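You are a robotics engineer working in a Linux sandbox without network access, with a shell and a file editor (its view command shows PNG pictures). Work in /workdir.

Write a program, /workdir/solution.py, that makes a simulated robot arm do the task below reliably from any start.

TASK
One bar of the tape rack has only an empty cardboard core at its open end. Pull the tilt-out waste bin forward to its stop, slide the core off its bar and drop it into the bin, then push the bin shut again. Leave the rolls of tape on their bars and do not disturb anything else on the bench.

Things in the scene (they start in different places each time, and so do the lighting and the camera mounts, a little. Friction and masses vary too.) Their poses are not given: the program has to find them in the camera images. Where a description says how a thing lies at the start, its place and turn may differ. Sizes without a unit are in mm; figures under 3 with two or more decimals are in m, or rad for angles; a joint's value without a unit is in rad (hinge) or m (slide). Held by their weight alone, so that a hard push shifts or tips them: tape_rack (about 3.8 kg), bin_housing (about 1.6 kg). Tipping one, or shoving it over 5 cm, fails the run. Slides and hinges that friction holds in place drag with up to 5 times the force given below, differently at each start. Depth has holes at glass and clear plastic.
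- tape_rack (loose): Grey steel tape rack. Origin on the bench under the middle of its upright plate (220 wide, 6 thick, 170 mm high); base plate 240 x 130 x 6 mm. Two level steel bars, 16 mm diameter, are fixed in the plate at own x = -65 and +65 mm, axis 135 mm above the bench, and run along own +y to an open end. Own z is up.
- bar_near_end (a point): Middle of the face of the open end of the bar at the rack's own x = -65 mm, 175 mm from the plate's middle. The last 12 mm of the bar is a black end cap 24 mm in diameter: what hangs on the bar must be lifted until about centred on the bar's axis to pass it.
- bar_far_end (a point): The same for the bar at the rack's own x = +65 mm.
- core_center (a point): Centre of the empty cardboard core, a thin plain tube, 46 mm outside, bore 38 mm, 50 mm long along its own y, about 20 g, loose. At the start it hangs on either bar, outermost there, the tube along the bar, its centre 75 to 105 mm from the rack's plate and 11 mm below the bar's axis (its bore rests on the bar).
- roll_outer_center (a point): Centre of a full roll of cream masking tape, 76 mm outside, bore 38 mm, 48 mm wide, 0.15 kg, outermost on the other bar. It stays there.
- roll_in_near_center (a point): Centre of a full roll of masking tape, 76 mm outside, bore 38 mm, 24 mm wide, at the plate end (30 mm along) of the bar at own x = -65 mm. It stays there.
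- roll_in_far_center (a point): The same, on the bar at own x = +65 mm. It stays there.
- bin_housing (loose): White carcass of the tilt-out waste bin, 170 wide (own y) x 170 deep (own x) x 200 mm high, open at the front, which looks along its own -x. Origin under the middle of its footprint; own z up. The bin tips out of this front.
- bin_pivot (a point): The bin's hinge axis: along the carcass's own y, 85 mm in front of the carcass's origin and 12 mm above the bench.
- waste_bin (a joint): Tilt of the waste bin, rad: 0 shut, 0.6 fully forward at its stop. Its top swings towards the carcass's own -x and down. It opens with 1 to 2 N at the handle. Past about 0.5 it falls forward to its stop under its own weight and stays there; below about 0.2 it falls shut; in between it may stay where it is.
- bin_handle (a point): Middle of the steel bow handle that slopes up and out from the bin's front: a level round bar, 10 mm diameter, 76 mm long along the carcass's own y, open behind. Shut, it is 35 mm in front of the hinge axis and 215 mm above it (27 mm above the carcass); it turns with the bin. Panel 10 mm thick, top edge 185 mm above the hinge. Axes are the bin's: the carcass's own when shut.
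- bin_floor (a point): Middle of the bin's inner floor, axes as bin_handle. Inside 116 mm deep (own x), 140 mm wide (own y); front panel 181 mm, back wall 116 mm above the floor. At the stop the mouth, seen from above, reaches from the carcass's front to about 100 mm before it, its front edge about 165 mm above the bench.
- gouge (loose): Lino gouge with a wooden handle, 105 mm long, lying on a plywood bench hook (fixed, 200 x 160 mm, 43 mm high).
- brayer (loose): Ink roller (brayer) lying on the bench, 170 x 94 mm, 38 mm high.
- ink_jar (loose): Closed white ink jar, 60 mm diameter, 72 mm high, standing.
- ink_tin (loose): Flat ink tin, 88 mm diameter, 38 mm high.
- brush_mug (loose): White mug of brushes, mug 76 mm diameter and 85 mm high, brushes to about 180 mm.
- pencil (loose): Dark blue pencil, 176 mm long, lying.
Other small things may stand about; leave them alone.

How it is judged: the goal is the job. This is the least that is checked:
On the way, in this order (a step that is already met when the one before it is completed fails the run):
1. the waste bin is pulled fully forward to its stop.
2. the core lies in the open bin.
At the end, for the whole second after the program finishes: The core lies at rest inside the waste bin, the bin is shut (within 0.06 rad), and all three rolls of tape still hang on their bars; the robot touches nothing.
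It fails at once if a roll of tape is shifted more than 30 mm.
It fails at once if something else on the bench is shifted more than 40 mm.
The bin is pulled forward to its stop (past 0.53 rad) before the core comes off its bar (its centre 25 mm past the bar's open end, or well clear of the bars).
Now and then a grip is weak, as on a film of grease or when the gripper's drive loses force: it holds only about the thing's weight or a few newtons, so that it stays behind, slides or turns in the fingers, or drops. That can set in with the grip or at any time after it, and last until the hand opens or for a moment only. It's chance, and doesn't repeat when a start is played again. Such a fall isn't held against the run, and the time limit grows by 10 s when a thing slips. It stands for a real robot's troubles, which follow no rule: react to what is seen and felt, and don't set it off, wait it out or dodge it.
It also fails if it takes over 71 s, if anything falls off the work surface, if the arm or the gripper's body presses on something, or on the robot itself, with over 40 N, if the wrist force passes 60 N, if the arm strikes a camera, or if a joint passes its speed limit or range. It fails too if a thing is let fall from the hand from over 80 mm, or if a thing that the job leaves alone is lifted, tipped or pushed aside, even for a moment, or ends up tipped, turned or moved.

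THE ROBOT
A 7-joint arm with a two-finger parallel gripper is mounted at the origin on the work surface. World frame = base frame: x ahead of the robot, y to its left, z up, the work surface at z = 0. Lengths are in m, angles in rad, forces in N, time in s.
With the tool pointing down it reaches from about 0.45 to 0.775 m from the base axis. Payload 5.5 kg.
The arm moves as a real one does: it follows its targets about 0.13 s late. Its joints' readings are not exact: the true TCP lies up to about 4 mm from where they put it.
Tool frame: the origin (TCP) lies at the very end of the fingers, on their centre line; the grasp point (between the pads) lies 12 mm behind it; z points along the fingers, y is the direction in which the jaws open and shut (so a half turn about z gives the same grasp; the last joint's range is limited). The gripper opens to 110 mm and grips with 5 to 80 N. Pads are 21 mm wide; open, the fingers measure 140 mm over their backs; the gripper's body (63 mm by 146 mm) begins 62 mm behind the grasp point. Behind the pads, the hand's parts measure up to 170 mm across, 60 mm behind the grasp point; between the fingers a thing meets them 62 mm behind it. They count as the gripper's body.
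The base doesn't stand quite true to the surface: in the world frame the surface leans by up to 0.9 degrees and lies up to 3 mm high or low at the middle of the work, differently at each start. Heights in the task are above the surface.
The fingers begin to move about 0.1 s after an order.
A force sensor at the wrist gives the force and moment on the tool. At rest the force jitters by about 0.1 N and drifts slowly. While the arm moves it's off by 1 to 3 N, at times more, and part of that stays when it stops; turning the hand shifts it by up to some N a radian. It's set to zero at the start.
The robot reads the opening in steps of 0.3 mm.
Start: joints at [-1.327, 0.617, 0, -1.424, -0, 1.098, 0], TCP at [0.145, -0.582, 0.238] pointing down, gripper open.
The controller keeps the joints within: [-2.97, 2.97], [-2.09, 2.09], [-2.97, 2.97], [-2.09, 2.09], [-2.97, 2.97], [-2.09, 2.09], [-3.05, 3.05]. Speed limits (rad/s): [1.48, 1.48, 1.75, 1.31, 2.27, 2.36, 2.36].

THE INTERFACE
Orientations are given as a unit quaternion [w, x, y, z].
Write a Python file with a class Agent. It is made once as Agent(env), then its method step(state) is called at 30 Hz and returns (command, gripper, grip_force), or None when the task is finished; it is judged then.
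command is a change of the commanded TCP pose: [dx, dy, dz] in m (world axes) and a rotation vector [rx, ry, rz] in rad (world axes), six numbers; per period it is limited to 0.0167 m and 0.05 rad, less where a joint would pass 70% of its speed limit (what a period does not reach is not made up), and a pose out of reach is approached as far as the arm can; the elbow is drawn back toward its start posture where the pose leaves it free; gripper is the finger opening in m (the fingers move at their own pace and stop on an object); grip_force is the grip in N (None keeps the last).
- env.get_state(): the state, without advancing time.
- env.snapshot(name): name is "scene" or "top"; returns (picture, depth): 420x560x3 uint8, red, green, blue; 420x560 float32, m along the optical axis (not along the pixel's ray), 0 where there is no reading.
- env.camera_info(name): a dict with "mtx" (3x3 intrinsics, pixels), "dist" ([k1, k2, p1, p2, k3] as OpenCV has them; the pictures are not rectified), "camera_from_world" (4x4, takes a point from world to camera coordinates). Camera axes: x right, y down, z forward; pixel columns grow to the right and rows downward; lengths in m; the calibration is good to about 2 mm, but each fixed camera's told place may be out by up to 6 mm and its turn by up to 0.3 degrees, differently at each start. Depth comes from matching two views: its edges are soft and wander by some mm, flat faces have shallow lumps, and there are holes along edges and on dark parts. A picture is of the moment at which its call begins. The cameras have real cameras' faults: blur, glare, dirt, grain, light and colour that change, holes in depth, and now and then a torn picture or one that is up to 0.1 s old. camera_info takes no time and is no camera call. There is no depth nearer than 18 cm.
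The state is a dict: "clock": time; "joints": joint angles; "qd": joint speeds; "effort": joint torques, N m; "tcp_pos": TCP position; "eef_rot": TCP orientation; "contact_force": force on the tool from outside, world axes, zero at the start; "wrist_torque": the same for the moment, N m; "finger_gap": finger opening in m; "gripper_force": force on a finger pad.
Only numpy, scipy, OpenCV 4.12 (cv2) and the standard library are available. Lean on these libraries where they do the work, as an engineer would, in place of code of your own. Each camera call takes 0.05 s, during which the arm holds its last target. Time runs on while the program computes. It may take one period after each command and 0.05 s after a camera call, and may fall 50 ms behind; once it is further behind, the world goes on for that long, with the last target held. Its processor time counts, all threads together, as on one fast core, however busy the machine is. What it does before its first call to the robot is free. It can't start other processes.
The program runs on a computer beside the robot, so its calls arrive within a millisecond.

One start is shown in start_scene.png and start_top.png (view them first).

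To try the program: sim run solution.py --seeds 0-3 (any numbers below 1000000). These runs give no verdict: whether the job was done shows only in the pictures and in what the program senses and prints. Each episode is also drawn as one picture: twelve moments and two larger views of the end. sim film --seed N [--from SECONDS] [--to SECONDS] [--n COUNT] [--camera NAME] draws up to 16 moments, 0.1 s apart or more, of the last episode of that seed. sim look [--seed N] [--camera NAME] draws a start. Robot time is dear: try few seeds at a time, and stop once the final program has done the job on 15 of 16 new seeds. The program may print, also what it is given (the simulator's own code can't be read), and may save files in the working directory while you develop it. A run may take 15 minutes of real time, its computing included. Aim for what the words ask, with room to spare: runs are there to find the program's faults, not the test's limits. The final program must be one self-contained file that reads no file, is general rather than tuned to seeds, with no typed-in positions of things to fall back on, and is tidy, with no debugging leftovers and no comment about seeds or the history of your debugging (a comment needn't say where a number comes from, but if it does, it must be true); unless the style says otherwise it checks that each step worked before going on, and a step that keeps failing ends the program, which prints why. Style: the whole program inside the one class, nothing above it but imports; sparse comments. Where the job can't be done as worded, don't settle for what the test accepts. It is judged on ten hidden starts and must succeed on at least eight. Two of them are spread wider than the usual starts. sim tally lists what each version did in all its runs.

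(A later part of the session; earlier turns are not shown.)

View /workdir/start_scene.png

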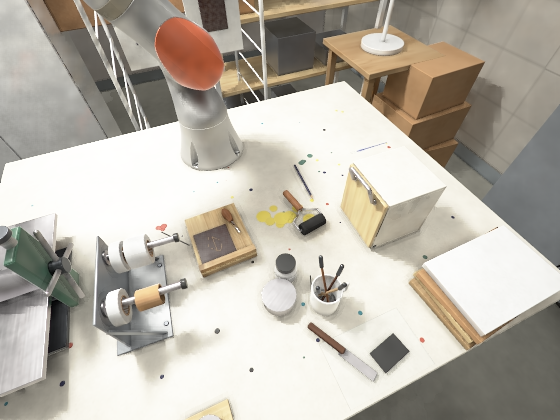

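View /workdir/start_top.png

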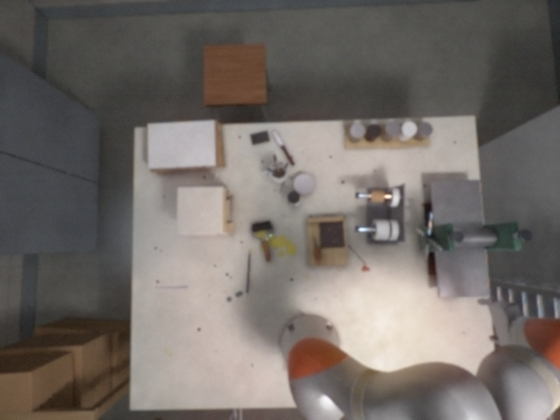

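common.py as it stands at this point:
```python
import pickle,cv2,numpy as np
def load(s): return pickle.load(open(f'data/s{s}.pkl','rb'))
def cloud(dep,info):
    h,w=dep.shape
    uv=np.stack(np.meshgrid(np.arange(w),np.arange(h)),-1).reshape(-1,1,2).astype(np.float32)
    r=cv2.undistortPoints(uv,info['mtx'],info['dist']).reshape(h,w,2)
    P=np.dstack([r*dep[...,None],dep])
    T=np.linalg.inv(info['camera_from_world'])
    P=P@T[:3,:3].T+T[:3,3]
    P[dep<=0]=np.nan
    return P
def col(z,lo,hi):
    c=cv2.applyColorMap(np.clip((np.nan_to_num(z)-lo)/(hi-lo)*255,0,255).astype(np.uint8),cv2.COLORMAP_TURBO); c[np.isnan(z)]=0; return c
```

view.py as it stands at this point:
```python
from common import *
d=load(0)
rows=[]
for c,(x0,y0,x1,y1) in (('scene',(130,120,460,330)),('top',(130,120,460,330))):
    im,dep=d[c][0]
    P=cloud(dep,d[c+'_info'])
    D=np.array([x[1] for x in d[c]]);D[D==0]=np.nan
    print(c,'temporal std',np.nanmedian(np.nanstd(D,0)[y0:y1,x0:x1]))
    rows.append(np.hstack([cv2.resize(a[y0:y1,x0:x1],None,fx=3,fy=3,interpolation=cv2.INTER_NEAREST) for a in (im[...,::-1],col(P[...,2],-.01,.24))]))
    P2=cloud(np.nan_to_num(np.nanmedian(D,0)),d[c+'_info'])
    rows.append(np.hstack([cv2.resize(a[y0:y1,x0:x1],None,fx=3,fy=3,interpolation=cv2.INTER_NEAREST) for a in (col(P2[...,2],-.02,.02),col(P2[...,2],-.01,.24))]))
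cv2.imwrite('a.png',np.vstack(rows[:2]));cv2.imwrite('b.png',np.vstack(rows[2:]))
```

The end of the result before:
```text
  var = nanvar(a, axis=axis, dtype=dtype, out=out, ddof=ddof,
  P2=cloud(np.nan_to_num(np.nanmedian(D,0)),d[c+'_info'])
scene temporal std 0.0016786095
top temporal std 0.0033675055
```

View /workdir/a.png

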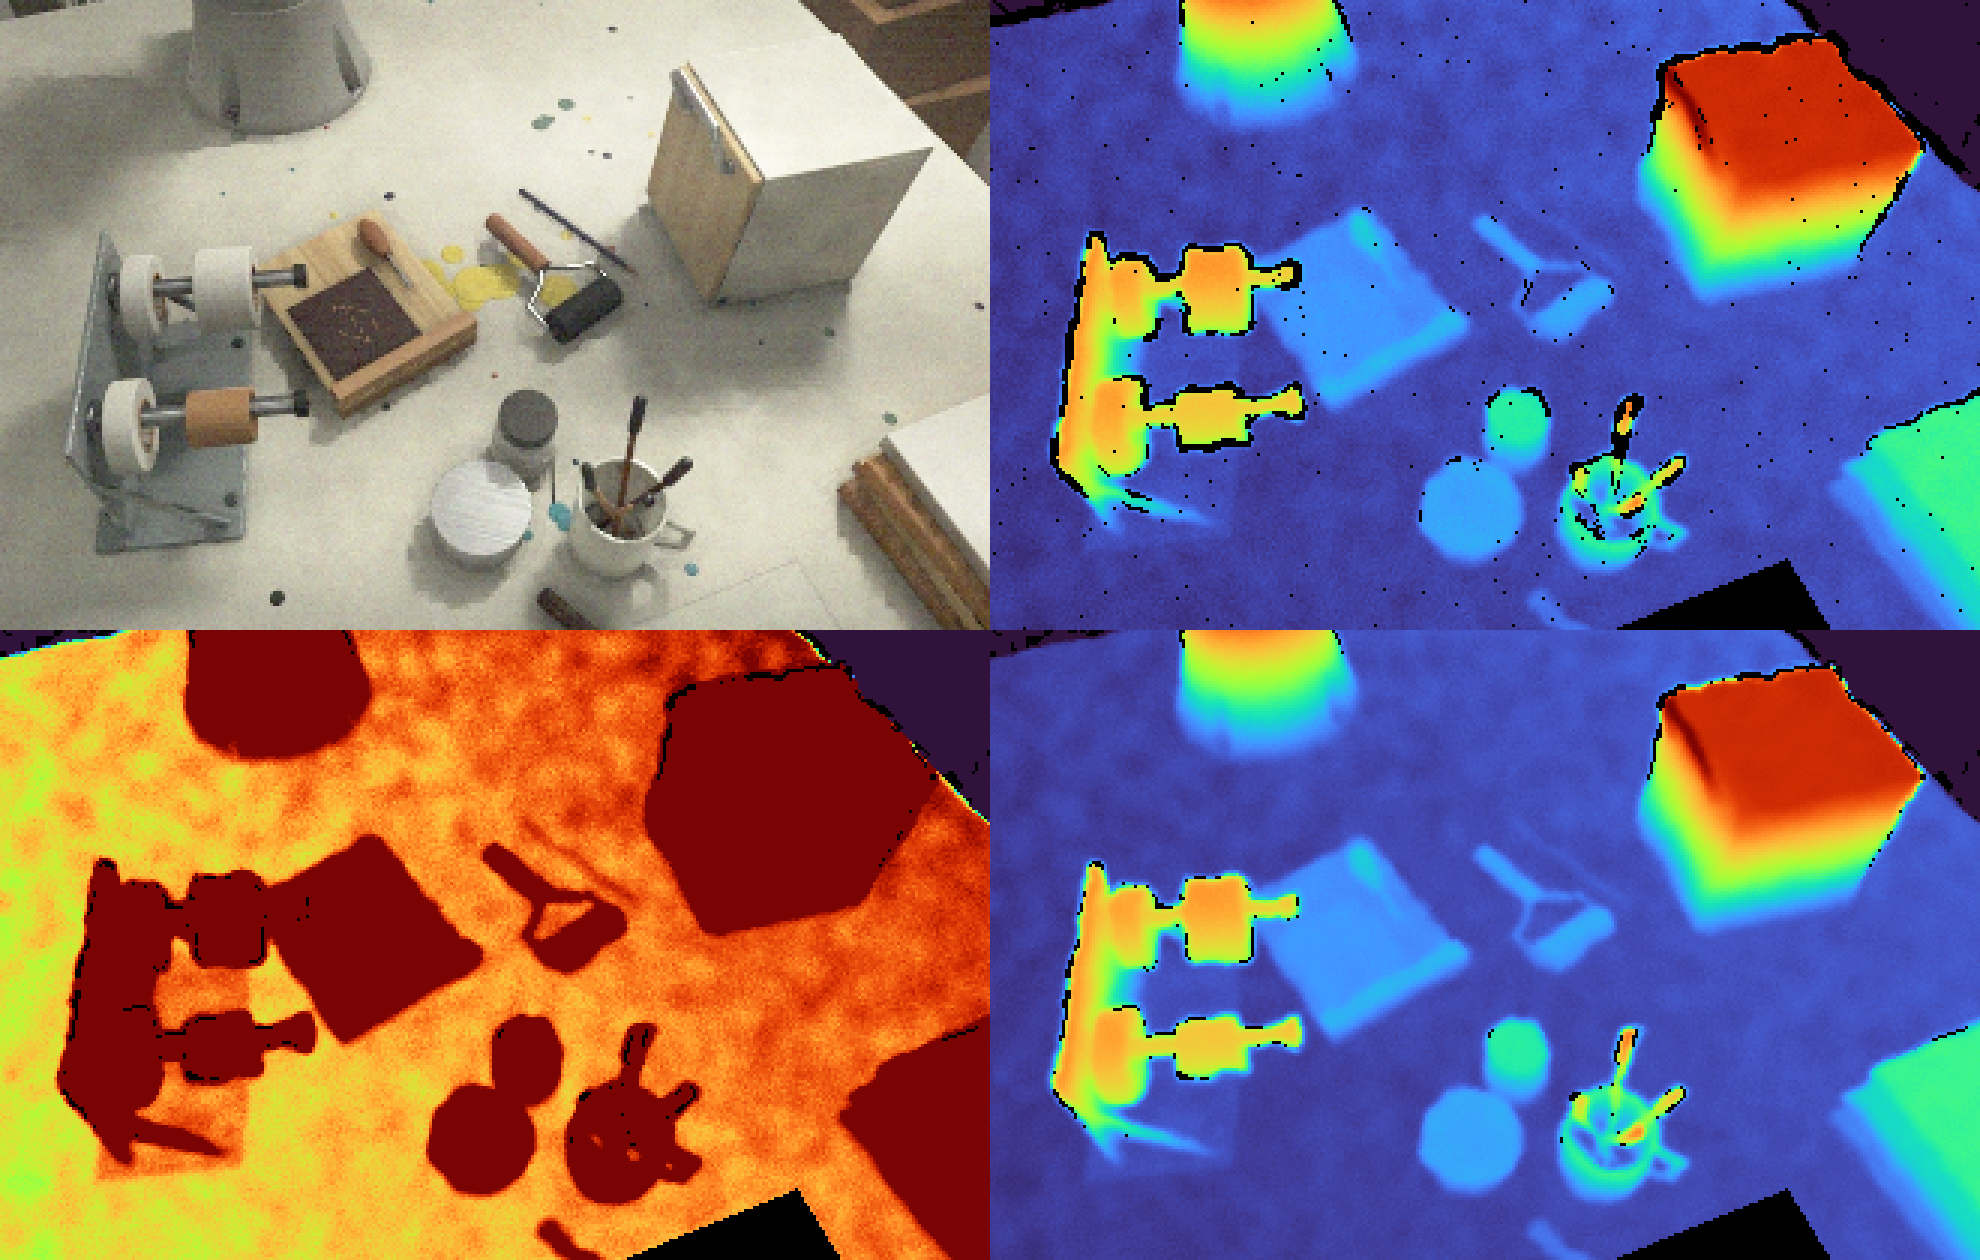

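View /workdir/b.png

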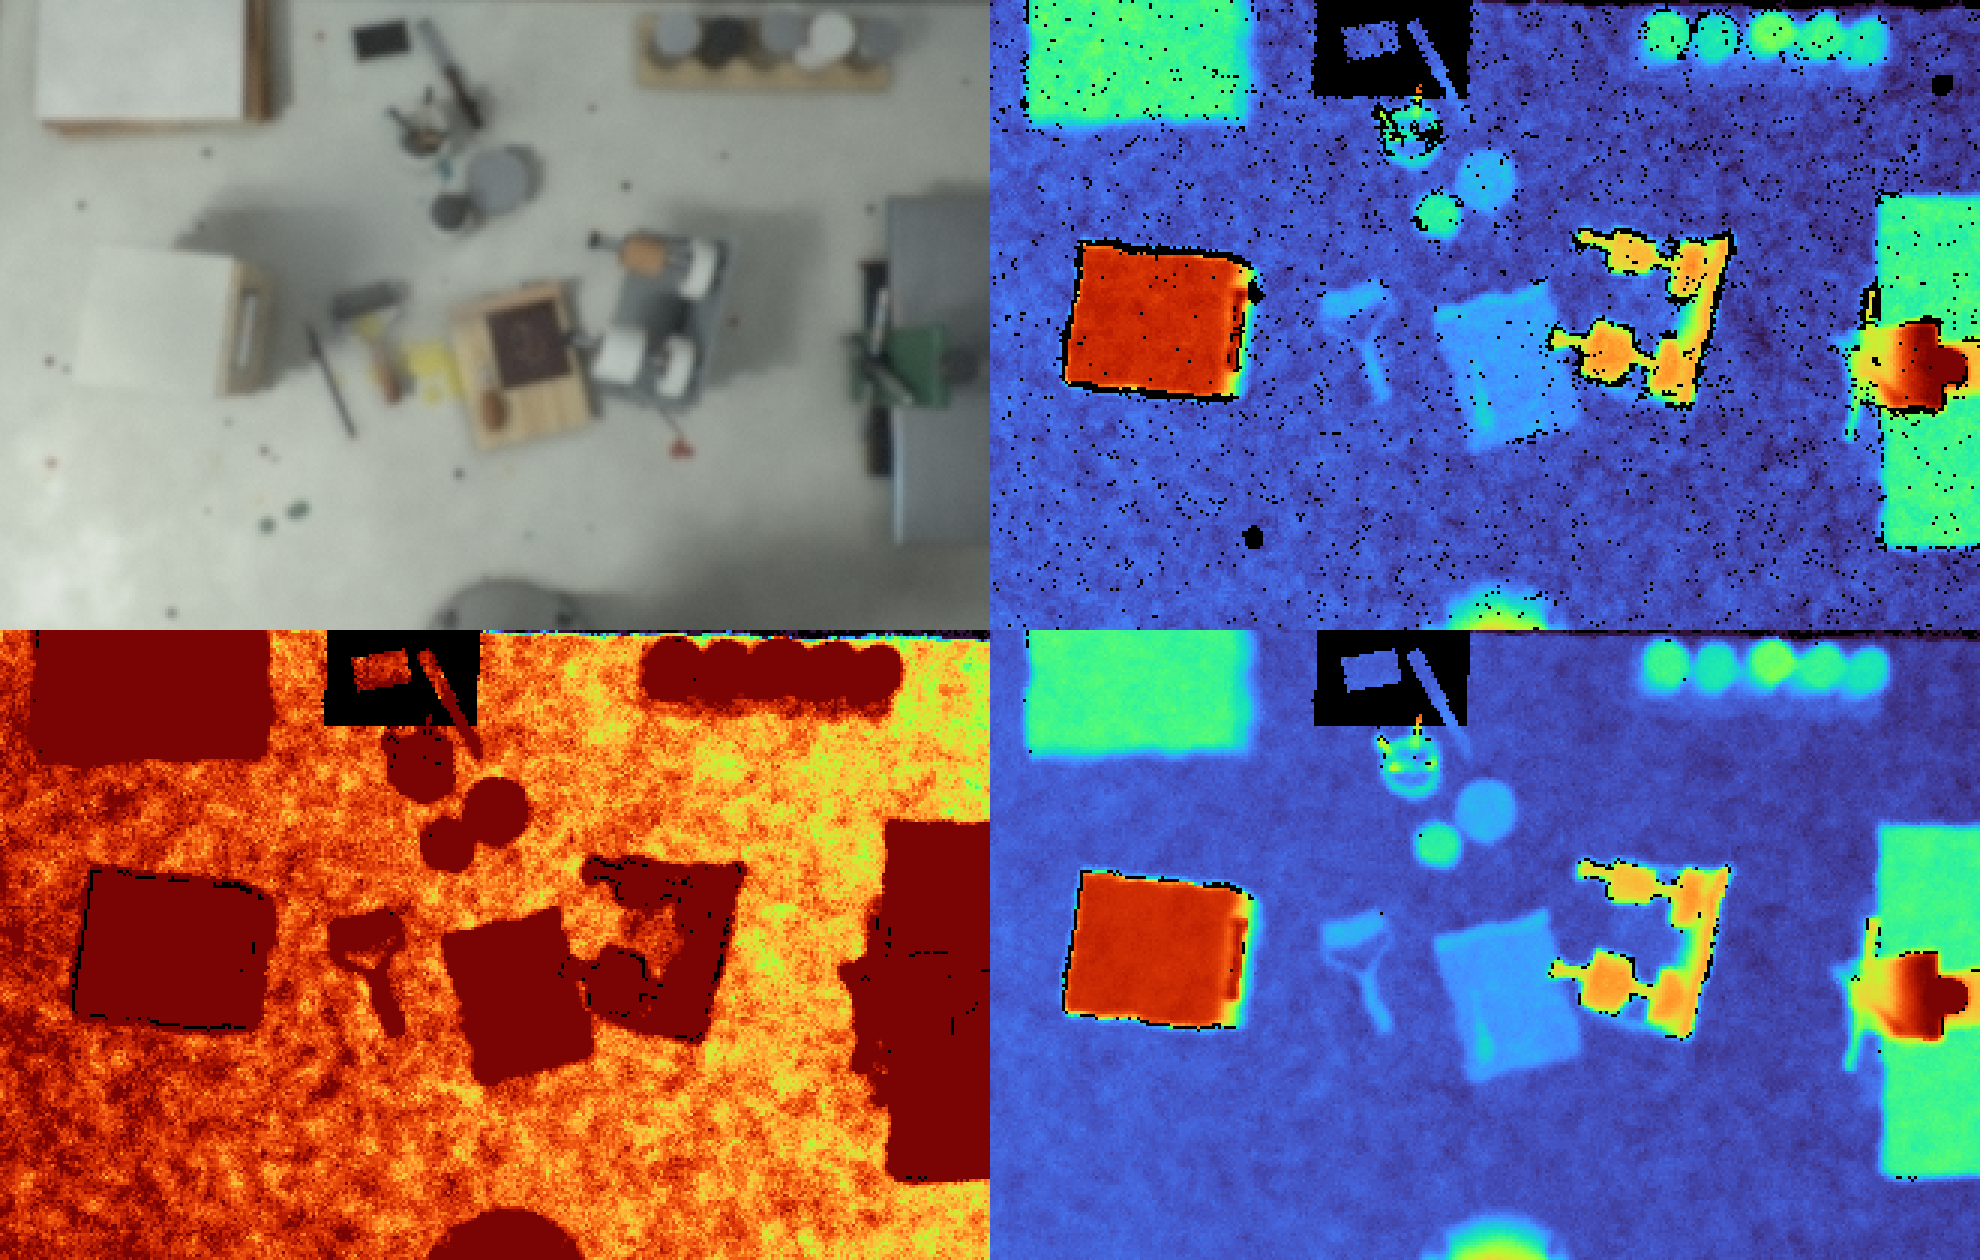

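```bash
cd /workdir; cat >> common.py <<'E'
import warnings; warnings.simplefilter('ignore')
def med(d,c):
    D=np.array([x[1] for x in d[c]]);D[D==0]=np.nan
    return np.nan_to_num(np.nanmedian(D,0))
def plane(P):
    Q=P.reshape(-1,3);Q=Q[np.isfinite(Q[:,2])]
    Q=Q[(Q[:,0]>.15)&(Q[:,0]<.85)&(abs(Q[:,1])<.55)&(abs(Q[:,2])<.03)]
    A=np.c_[Q[:,0]-.5,Q[:,1],np.ones(len(Q))];k=np.ones(len(Q),bool)
    for t in (.012,.006,.004,.003):
        c=np.linalg.lstsq(A[k],Q[k,2],rcond=None)[0];k=abs(A@c-Q[:,2])<t
    return c
E
cat > view.py <<'E'
from common import *
ims=[]
for s in range(12):
    d=load(s);o=[]
    for c in('scene','top'):
        P=cloud(med(d,c),d[c+'_info']);pl=plane(P);o.append(pl)
        Q=P.reshape(-1,3);Q=Q[np.isfinite(Q[:,2])];Q[:,2]-=np.c_[Q[:,0]-.5,Q[:,1],np.ones(len(Q))]@pl
        if s in(0,10):
            im=np.zeros((600,1400,3),np.uint8);Q=Q[Q[:,2]>.015];Q=Q[np.argsort(Q[:,2])];cs=col(Q[:,2:3],0,.25)[:,0]
            for q,cc in zip(Q,cs): cv2.circle(im,(int((.6-q[1])*1000),int((.8-q[0])*1000)),1,cc.tolist(),-1)
            ims.append(im)
    print(s,*[ '%6.2f %6.2f %6.1f |'%(np.degrees(p[0]),np.degrees(p[1]),p[2]*1e3) for p in o])
cv2.imwrite('a.png',np.vstack(ims[:3]))
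E
python3 view.py; sim look --seed 0 --camera foo; sim look --seed 0
```

View /workdir/a.png

```text
0  -0.13   0.68    7.6 |  -0.13   0.46   11.5 |
1  -0.65   0.05   -5.8 |  -0.66   0.20  -10.2 |
2   0.00   0.81   -4.0 |   0.20   0.66   -0.1 |
3   0.86   0.14   -2.2 |   0.77  -0.01   -2.3 |
4  -0.74  -0.21    6.4 |  -0.56  -0.11  -10.7 |
5  -0.13   0.59    1.5 |  -0.00   0.75   -4.5 |
6  -0.56   0.22    1.4 |  -0.51  -0.00    1.8 |
7   0.21   0.77    1.9 |   0.62   0.65    1.1 |
8  -0.12  -0.32   -3.4 |  -0.33  -0.17   11.2 |
9  -0.56  -0.09    0.9 |  -0.55  -0.37   -2.1 |
10  -0.51   0.49    2.6 |  -0.74   0.59    8.1 |
11   0.16  -0.33    1.9 |   0.15  -0.30   -0.5 |
picture: /workdir/pics/look_2.png
refused: cameras: scene, top
```

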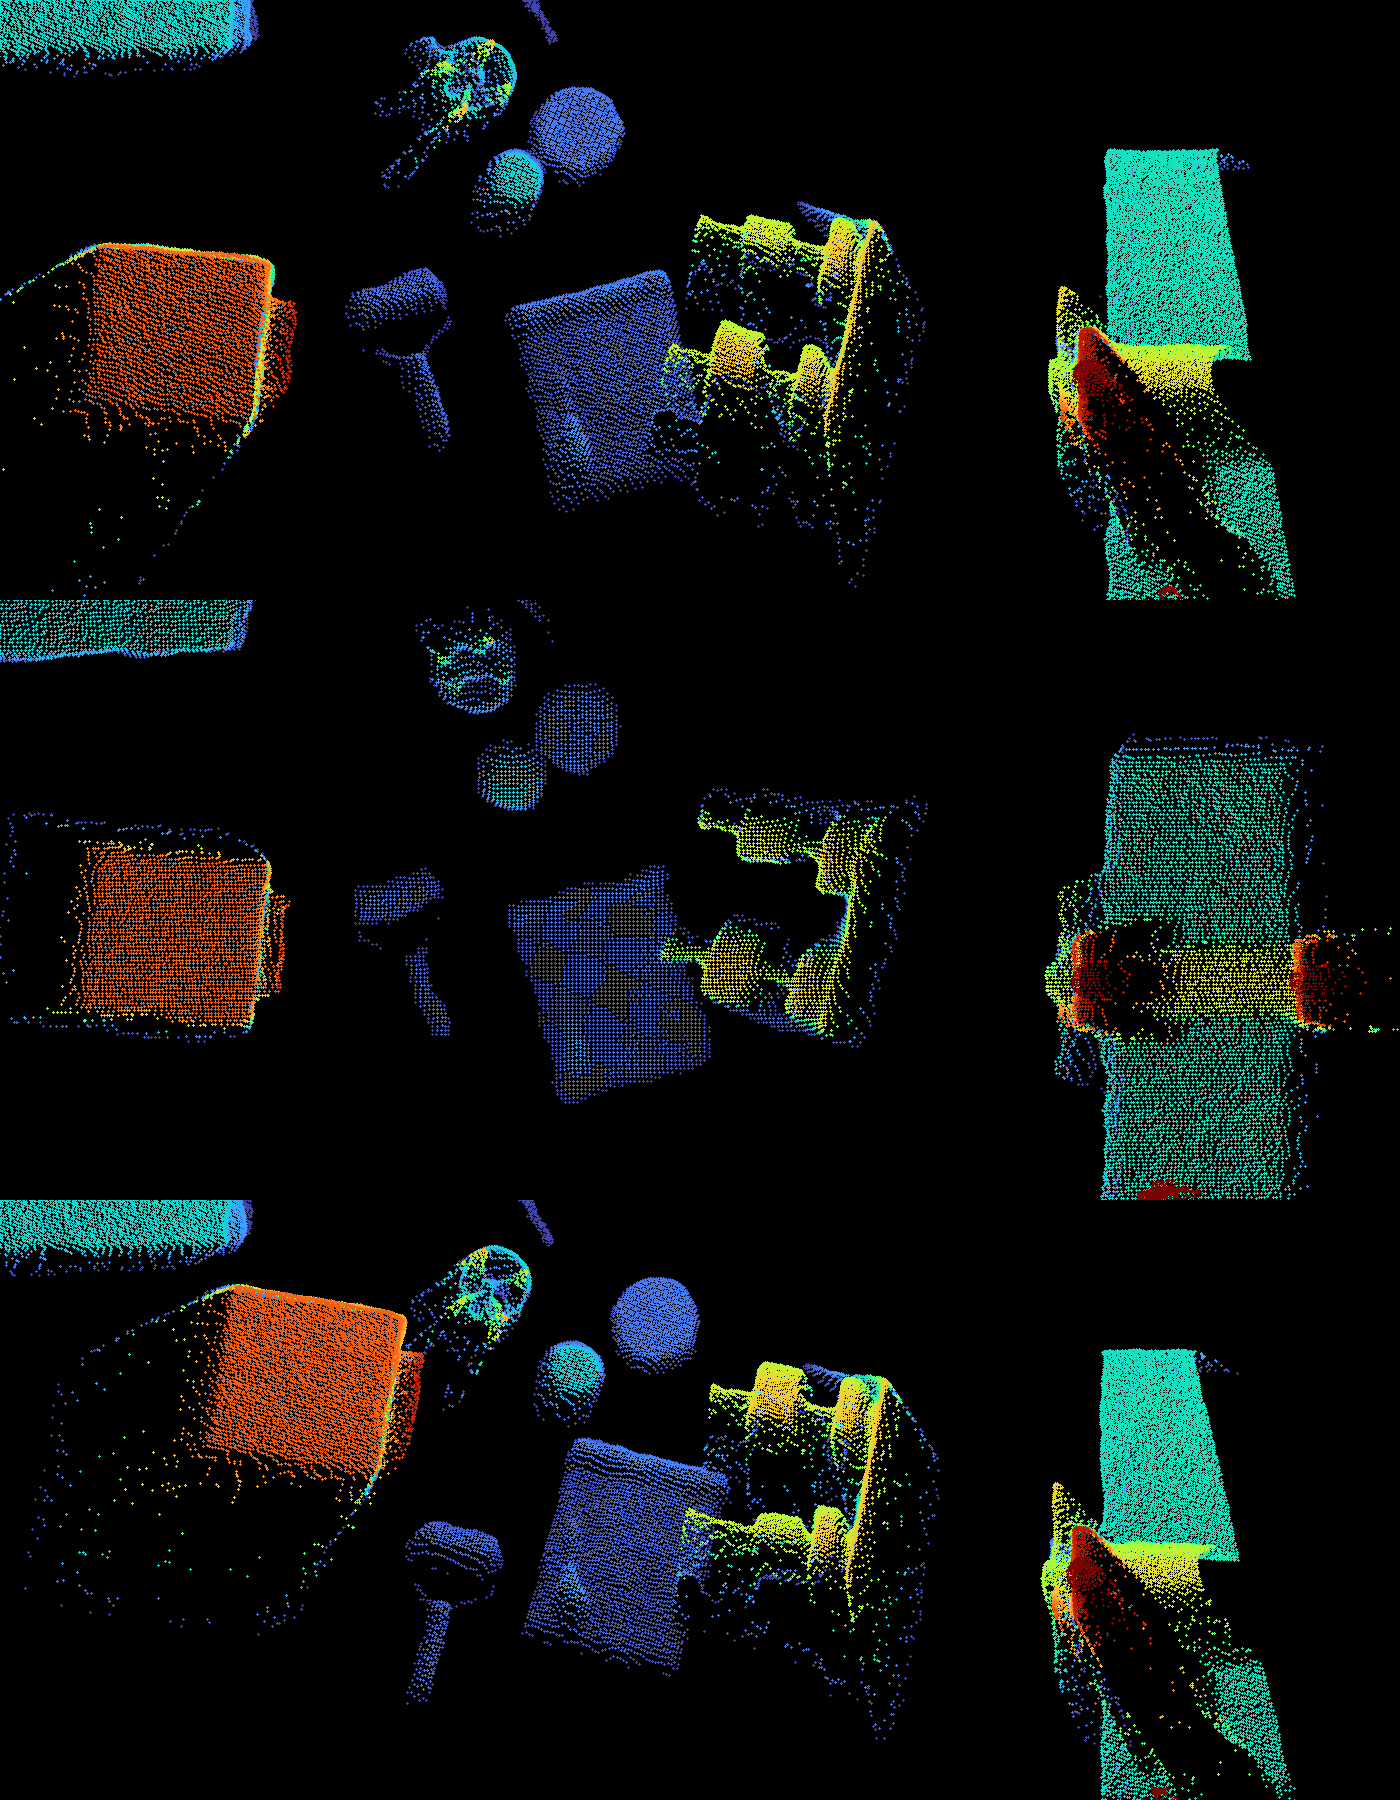

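```bash
cd /workdir; cat > perc.py <<'E'
from common import *
from scipy.optimize import least_squares
import time
def clean(dep):
    k=np.ones((3,3),np.uint8)
    jump=cv2.dilate(dep,k)-cv2.erode(dep,k)
    return np.where(jump<0.022*dep,dep,0)
def level(d,c):
    dep=med(d,c);P=cloud(clean(dep),d[c+'_info']);pl=plane(P)
    Q=P.reshape(-1,3);Q=Q[np.isfinite(Q[:,2])]
    n=np.array([-pl[0],-pl[1],1]);n/=np.linalg.norm(n)
    h=(Q-[.5,0,pl[2]])@n
    return np.c_[Q[:,:2]-h[:,None]*n[:2],h]
def local(P,x,y,a):
    c,s=np.cos(a),np.sin(a);return (P-[x,y,0])@np.array([[c,-s,0],[s,c,0],[0,0,1]])
def box(P,c,h):
    q=abs(P-c)-h;return np.linalg.norm(np.maximum(q,0),axis=1)+np.minimum(q.max(1),0)
def cyl(P,c,r,h):
    a=np.hypot(P[:,0]-c[0],P[:,2]-c[2])-r;b=abs(P[:,1]-c[1])-h
    return np.hypot(np.maximum(a,0),np.maximum(b,0))+np.minimum(np.maximum(a,b),0)
def rack(L,side,yc,yo):
    ds=[box(L,[0,0,.085],[.11,.003,.085]),cyl(L,[side*.065,yc,.124],.023,.025),cyl(L,[-side*.065,yo,.124],.038,.024)]
    for x in(-.065,.065): ds+=[cyl(L,[x,.03,.124],.038,.012),cyl(L,[x,.0875,.135],.008,.0875),cyl(L,[x,.169,.135],.012,.006)]
    return np.min(ds,0)
def binm(L):
    return np.minimum(box(L,[-.005,0,.1],[.09,.085,.1]),cyl(L,[-.12,0,.227],.005,.038))
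G=.005
def occ(P,lo,hi):
    Q=P[(P[:,2]>lo)&(P[:,2]<hi)]
    return (np.histogram2d(Q[:,0],Q[:,1],(np.arange(.15,.9,G),np.arange(-.7,.7,G)))[0]>0).astype(np.float32)
def search(layers):
    g=np.arange(-42,43)*G;U=np.stack(np.meshgrid(g,g,[0],indexing='ij'),-1).reshape(-1,3);best=(-1e9,)
    for a in np.radians(np.arange(0,360,6)):
        L=local(U,0,0,a)
        sc=sum(cv2.filter2D(o,-1,f(L[:,0],L[:,1]).reshape(85,85).astype(np.float32),borderType=0) for o,f in layers)
        i,j=np.unravel_index(sc.argmax(),sc.shape)
        if sc[i,j]>best[0]:best=(sc[i,j],.15+(i+.5)*G,-.7+(j+.5)*G,a)
    return best
def rt(x,y):
    on=((abs(x)<.11)&(abs(y)<.008))|((abs(abs(x)-.065)<.03)&(y>0)&(y<.045))|((abs(abs(x)-.065)<.02)&(y>0)&(y<.175))
    return np.where(on,1,np.where((abs(x)<.13)&(y>-.04)&(y<.19)&((y<-.012)|((abs(x)<.025)&(y>.015))|(abs(x)>.11)),-1.5,0))
if __name__=='__main__':
  ims=[]
  for s in range(12):
    d=load(s);t=time.process_time();C={c:level(d,c) for c in('scene','top')};A=np.vstack(list(C.values()))
    r=search([(occ(A,.115,.18),rt)])
    b=search([(occ(A,.19,.21),lambda x,y:np.where(np.maximum(abs(x),abs(y))<.085,1,np.where(np.maximum(abs(x),abs(y))<.11,-1,0))),(occ(A,.21,.24),lambda x,y:5.*((abs(x+.115)<.015)&(abs(y)<.04)))])
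    print(s,'search',np.round(r,3),np.round(b,3),'%.2f'%(time.process_time()-t))
    row=[]
    for c,P in C.items():
        L=local(P,*r[1:]);Q=P[(abs(L[:,0])<.125)&(L[:,1]>-.025)&(L[:,1]<.195)&(L[:,2]>.07)&(L[:,2]<.19)]
        fs=[(least_squares(lambda p:rack(local(Q,*p[:3]),sd,*p[3:]),[*r[1:],.09,.09],loss='cauchy',f_scale=.003,x_scale=[1,1,8,1,1]),sd) for sd in(-1,1)]
        fs.sort(key=lambda f:f[0].cost);f,sd=fs[0]
        cc=local(np.array([[sd*.065,f.x[3],0]]),0,0,-f.x[2])[0,:2]+f.x[:2]
        L=local(P,*b[1:]);Qb=P[(abs(L[:,0])<.14)&(abs(L[:,1])<.11)&(L[:,2]>.03)&(L[:,2]<.25)]
        fb=least_squares(lambda p:binm(local(Qb,*p)),b[1:],loss='cauchy',f_scale=.003,x_scale=[1,1,8])
        print('   %5s rack %.1f %.1f yaw %.1f side %d yc %.1f yo %.1f core %.1f %.1f cost ratio %.2f n %d med %.1f| bin %.1f %.1f yaw %.1f med %.1f'%(c,*f.x[:2]*1e3,np.degrees(f.x[2]),sd,*f.x[3:]*1e3,*cc*1e3,fs[1][0].cost/f.cost,len(Q),np.median(abs(f.fun))*1e3,*fb.x[:2]*1e3,np.degrees(fb.x[2]),np.median(abs(fb.fun))*1e3))
        if s<3:
          for L in (local(Q,*f.x[:3]),local(Qb,*fb.x)):
            for ax in((0,1),(0,2)):
                im=np.zeros((480,480,3),np.uint8)
                for g in range(-20,21): 
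                    cv2.line(im,(240+g*32,0),(240+g*32,480),(50,50,50) if g else (99,99,99));cv2.line(im,(0,400-g*32),(480,400-g*32),(50,50,50) if g else (99,99,99))
                for q,cl in zip(L,col(L[:,2:3],0,.25)[:,0]): cv2.circle(im,(int(240+q[ax[0]]*1600),int(400-q[ax[1]]*1600)),1,cl.tolist(),-1)
                row.append(im)
    if s<2: ims+=[np.hstack(row[:4]),np.hstack(row[4:])]
  cv2.imwrite('a.png',np.vstack(ims))
  print(A[(A[:,0]>.28)&(A[:,0]<.9)&(A[:,1]<-.4)&(A[:,1]>-.75)&(A[:,2]<.45),2].max())
E
python3 perc.py
```

View /workdir/a.png

```text
0 search [ 4.250e+02  4.780e-01 -2.470e-01  6.074e+00] [1.141e+03 4.680e-01 4.280e-01 1.466e+00] 0.94
   scene rack 472.2 -248.3 yaw 346.5 side 1 yc 99.1 yo 101.9 core 558.7 -167.1 cost ratio 4.72 n 1641 med 1.0| bin 463.8 433.2 yaw 84.2 med 0.9
     top rack 472.6 -241.8 yaw 345.7 side 1 yc 93.5 yo 96.6 core 558.6 -167.2 cost ratio 2.18 n 600 med 2.1| bin 474.7 436.7 yaw 84.1 med 2.0
1 search [ 4.48e+02  5.92e-01 -2.22e-01  2.09e-01] [1.134e+03 5.020e-01 4.230e-01 1.676e+00] 1.16
   scene rack 589.6 -227.1 yaw 12.5 side -1 yc 83.9 yo 71.5 core 508.0 -159.2 cost ratio 5.16 n 1252 med 0.7| bin 500.5 423.4 yaw 96.0 med 1.0
     top rack 584.7 -225.5 yaw 14.3 side -1 yc 80.8 yo 70.3 core 501.7 -163.3 cost ratio 2.68 n 704 med 1.8| bin 501.2 432.2 yaw 96.3 med 1.7
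2 search [ 4.720e+02  4.220e-01 -3.620e-01  6.074e+00] [1.073e+03 4.620e-01 3.680e-01 1.257e+00] 1.09
   scene rack 416.1 -362.3 yaw 348.7 side 1 yc 92.4 yo 96.8 core 498.0 -284.4 cost ratio 3.80 n 2708 med 0.9| bin 458.4 378.4 yaw 73.4 med 0.8
     top rack 426.5 -362.9 yaw 347.0 side 1 yc 99.4 yo 93.7 core 512.1 -280.6 cost ratio 2.68 n 831 med 1.7| bin 459.0 377.4 yaw 73.1 med 1.4
3 search [ 4.86e+02  5.72e-01 -3.42e-01  1.05e-01] [1.150e+03 5.420e-01 4.480e-01 1.676e+00] 1.09
   scene rack 566.7 -338.8 yaw 2.6 side -1 yc 87.9 yo 76.8 core 497.7 -254.0 cost ratio 6.28 n 2317 med 0.9| bin 536.9 456.9 yaw 94.0 med 1.0
     top rack 562.0 -343.0 yaw 3.2 side -1 yc 88.7 yo 72.5 core 492.1 -258.1 cost ratio 2.63 n 782 med 1.8| bin 544.3 454.4 yaw 94.0 med 1.4
4 search [ 4.640e+02  5.480e-01 -3.370e-01  6.074e+00] [1.118e+03 5.020e-01 4.680e-01 1.361e+00] 1.09
   scene rack 544.1 -338.4 yaw 348.0 side -1 yc 83.6 yo 89.4 core 497.9 -243.1 cost ratio 5.23 n 3057 med 0.7| bin 500.5 473.3 yaw 80.0 med 0.9
     top rack 551.0 -338.9 yaw 349.2 side -1 yc 84.1 yo 85.5 core 502.9 -244.2 cost ratio 2.68 n 634 med 1.7| bin 512.0 474.5 yaw 79.1 med 1.7
5 search [ 4.865e+02  4.880e-01 -3.480e-01  6.178e+00] [1.165e+03 5.420e-01 4.630e-01 1.466e+00] 1.10
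   scene rack 485.3 -349.9 yaw 354.2 side 1 yc 102.2 yo 85.2 core 560.3 -254.8 cost ratio 4.16 n 2293 med 0.9| bin 537.8 468.4 yaw 86.6 med 0.9
     top rack 478.9 -346.7 yaw 353.4 side 1 yc 93.8 yo 85.3 core 554.3 -261.1 cost ratio 2.43 n 790 med 1.7| bin 547.2 469.8 yaw 87.0 med 1.6
6 search [ 4.260e+02  5.520e-01 -2.620e-01  6.178e+00] [1.109e+03 5.980e-01 3.780e-01 1.466e+00] 1.07
   scene rack 547.4 -259.7 yaw 355.8 side 1 yc 78.0 yo 87.1 core 617.9 -186.6 cost ratio 5.42 n 1644 med 0.9| bin 592.4 388.0 yaw 89.4 med 1.0
     top rack 546.6 -261.0 yaw 355.6 side 1 yc 76.7 yo 86.4 core 617.2 -189.4 cost ratio 2.94 n 609 med 1.6| bin 600.0 387.2 yaw 90.7 med 1.4
7 search [ 4.570e+02  5.720e-01 -2.820e-01  6.178e+00] [1.070e+03 4.730e-01 3.730e-01 1.152e+00] 1.08
   scene rack 564.3 -280.6 yaw 351.7 side -1 yc 95.9 yo 87.5 core 513.9 -176.3 cost ratio 6.05 n 2410 med 0.8| bin 474.5 388.2 yaw 64.4 med 0.9
     top rack 574.2 -282.6 yaw 352.6 side -1 yc 94.6 yo 86.8 core 521.9 -180.5 cost ratio 2.13 n 669 med 2.0| bin 482.5 380.8 yaw 64.5 med 1.3
8 search [ 4.745e+02  4.830e-01 -3.620e-01  1.050e-01] [1.093e+03 5.880e-01 4.080e-01 1.152e+00] 1.10
   scene rack 482.3 -362.9 yaw 7.6 side -1 yc 79.4 yo 84.2 core 407.3 -292.8 cost ratio 5.33 n 1643 med 0.9| bin 588.9 416.6 yaw 63.3 med 0.8
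     top rack 478.6 -361.3 yaw 7.2 side -1 yc 85.9 yo 82.8 core 403.4 -284.2 cost ratio 1.65 n 790 med 2.2| bin 593.4 408.7 yaw 64.3 med 2.2
9 search [ 4.230e+02  4.620e-01 -2.520e-01  6.074e+00] [1.064e+03 5.180e-01 3.080e-01 1.466e+00] 1.14
   scene rack 457.7 -254.8 yaw 351.4 side -1 yc 88.2 yo 81.7 core 406.6 -157.9 cost ratio 5.37 n 1786 med 0.9| bin 512.1 315.5 yaw 81.4 med 0.7
     top rack 460.9 -252.1 yaw 350.1 side -1 yc 94.6 yo 81.8 core 413.1 -147.8 cost ratio 2.32 n 651 med 2.0| bin 529.9 317.8 yaw 81.7 med 1.7
10 search [ 4.450e+02  5.120e-01 -2.620e-01  6.074e+00] [1.127e+03 6.120e-01 2.980e-01 1.466e+00] 1.12
   scene rack 512.8 -260.3 yaw 349.4 side -1 yc 71.7 yo 97.0 core 462.1 -177.9 cost ratio 5.32 n 2003 med 0.8| bin 615.6 305.7 yaw 80.4 med 0.7
     top rack 509.2 -263.3 yaw 348.4 side -1 yc 74.1 yo 98.2 core 460.5 -177.6 cost ratio 2.39 n 617 med 2.1| bin 615.6 303.8 yaw 79.4 med 1.7
11 search [ 4.560e+02  4.620e-01 -2.820e-01  6.074e+00] [1.144e+03 5.020e-01 4.980e-01 1.361e+00] 1.13
   scene rack 459.7 -282.7 yaw 346.8 side -1 yc 90.8 yo 86.3 core 417.2 -179.5 cost ratio 3.61 n 2066 med 1.0| bin 501.1 501.3 yaw 75.5 med 1.3
     top rack 451.9 -282.5 yaw 348.0 side -1 yc 95.9 yo 96.5 core 408.3 -175.2 cost ratio 2.30 n 688 med 1.9| bin 506.7 507.5 yaw 74.3 med 1.8
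0.27607080173690274
```

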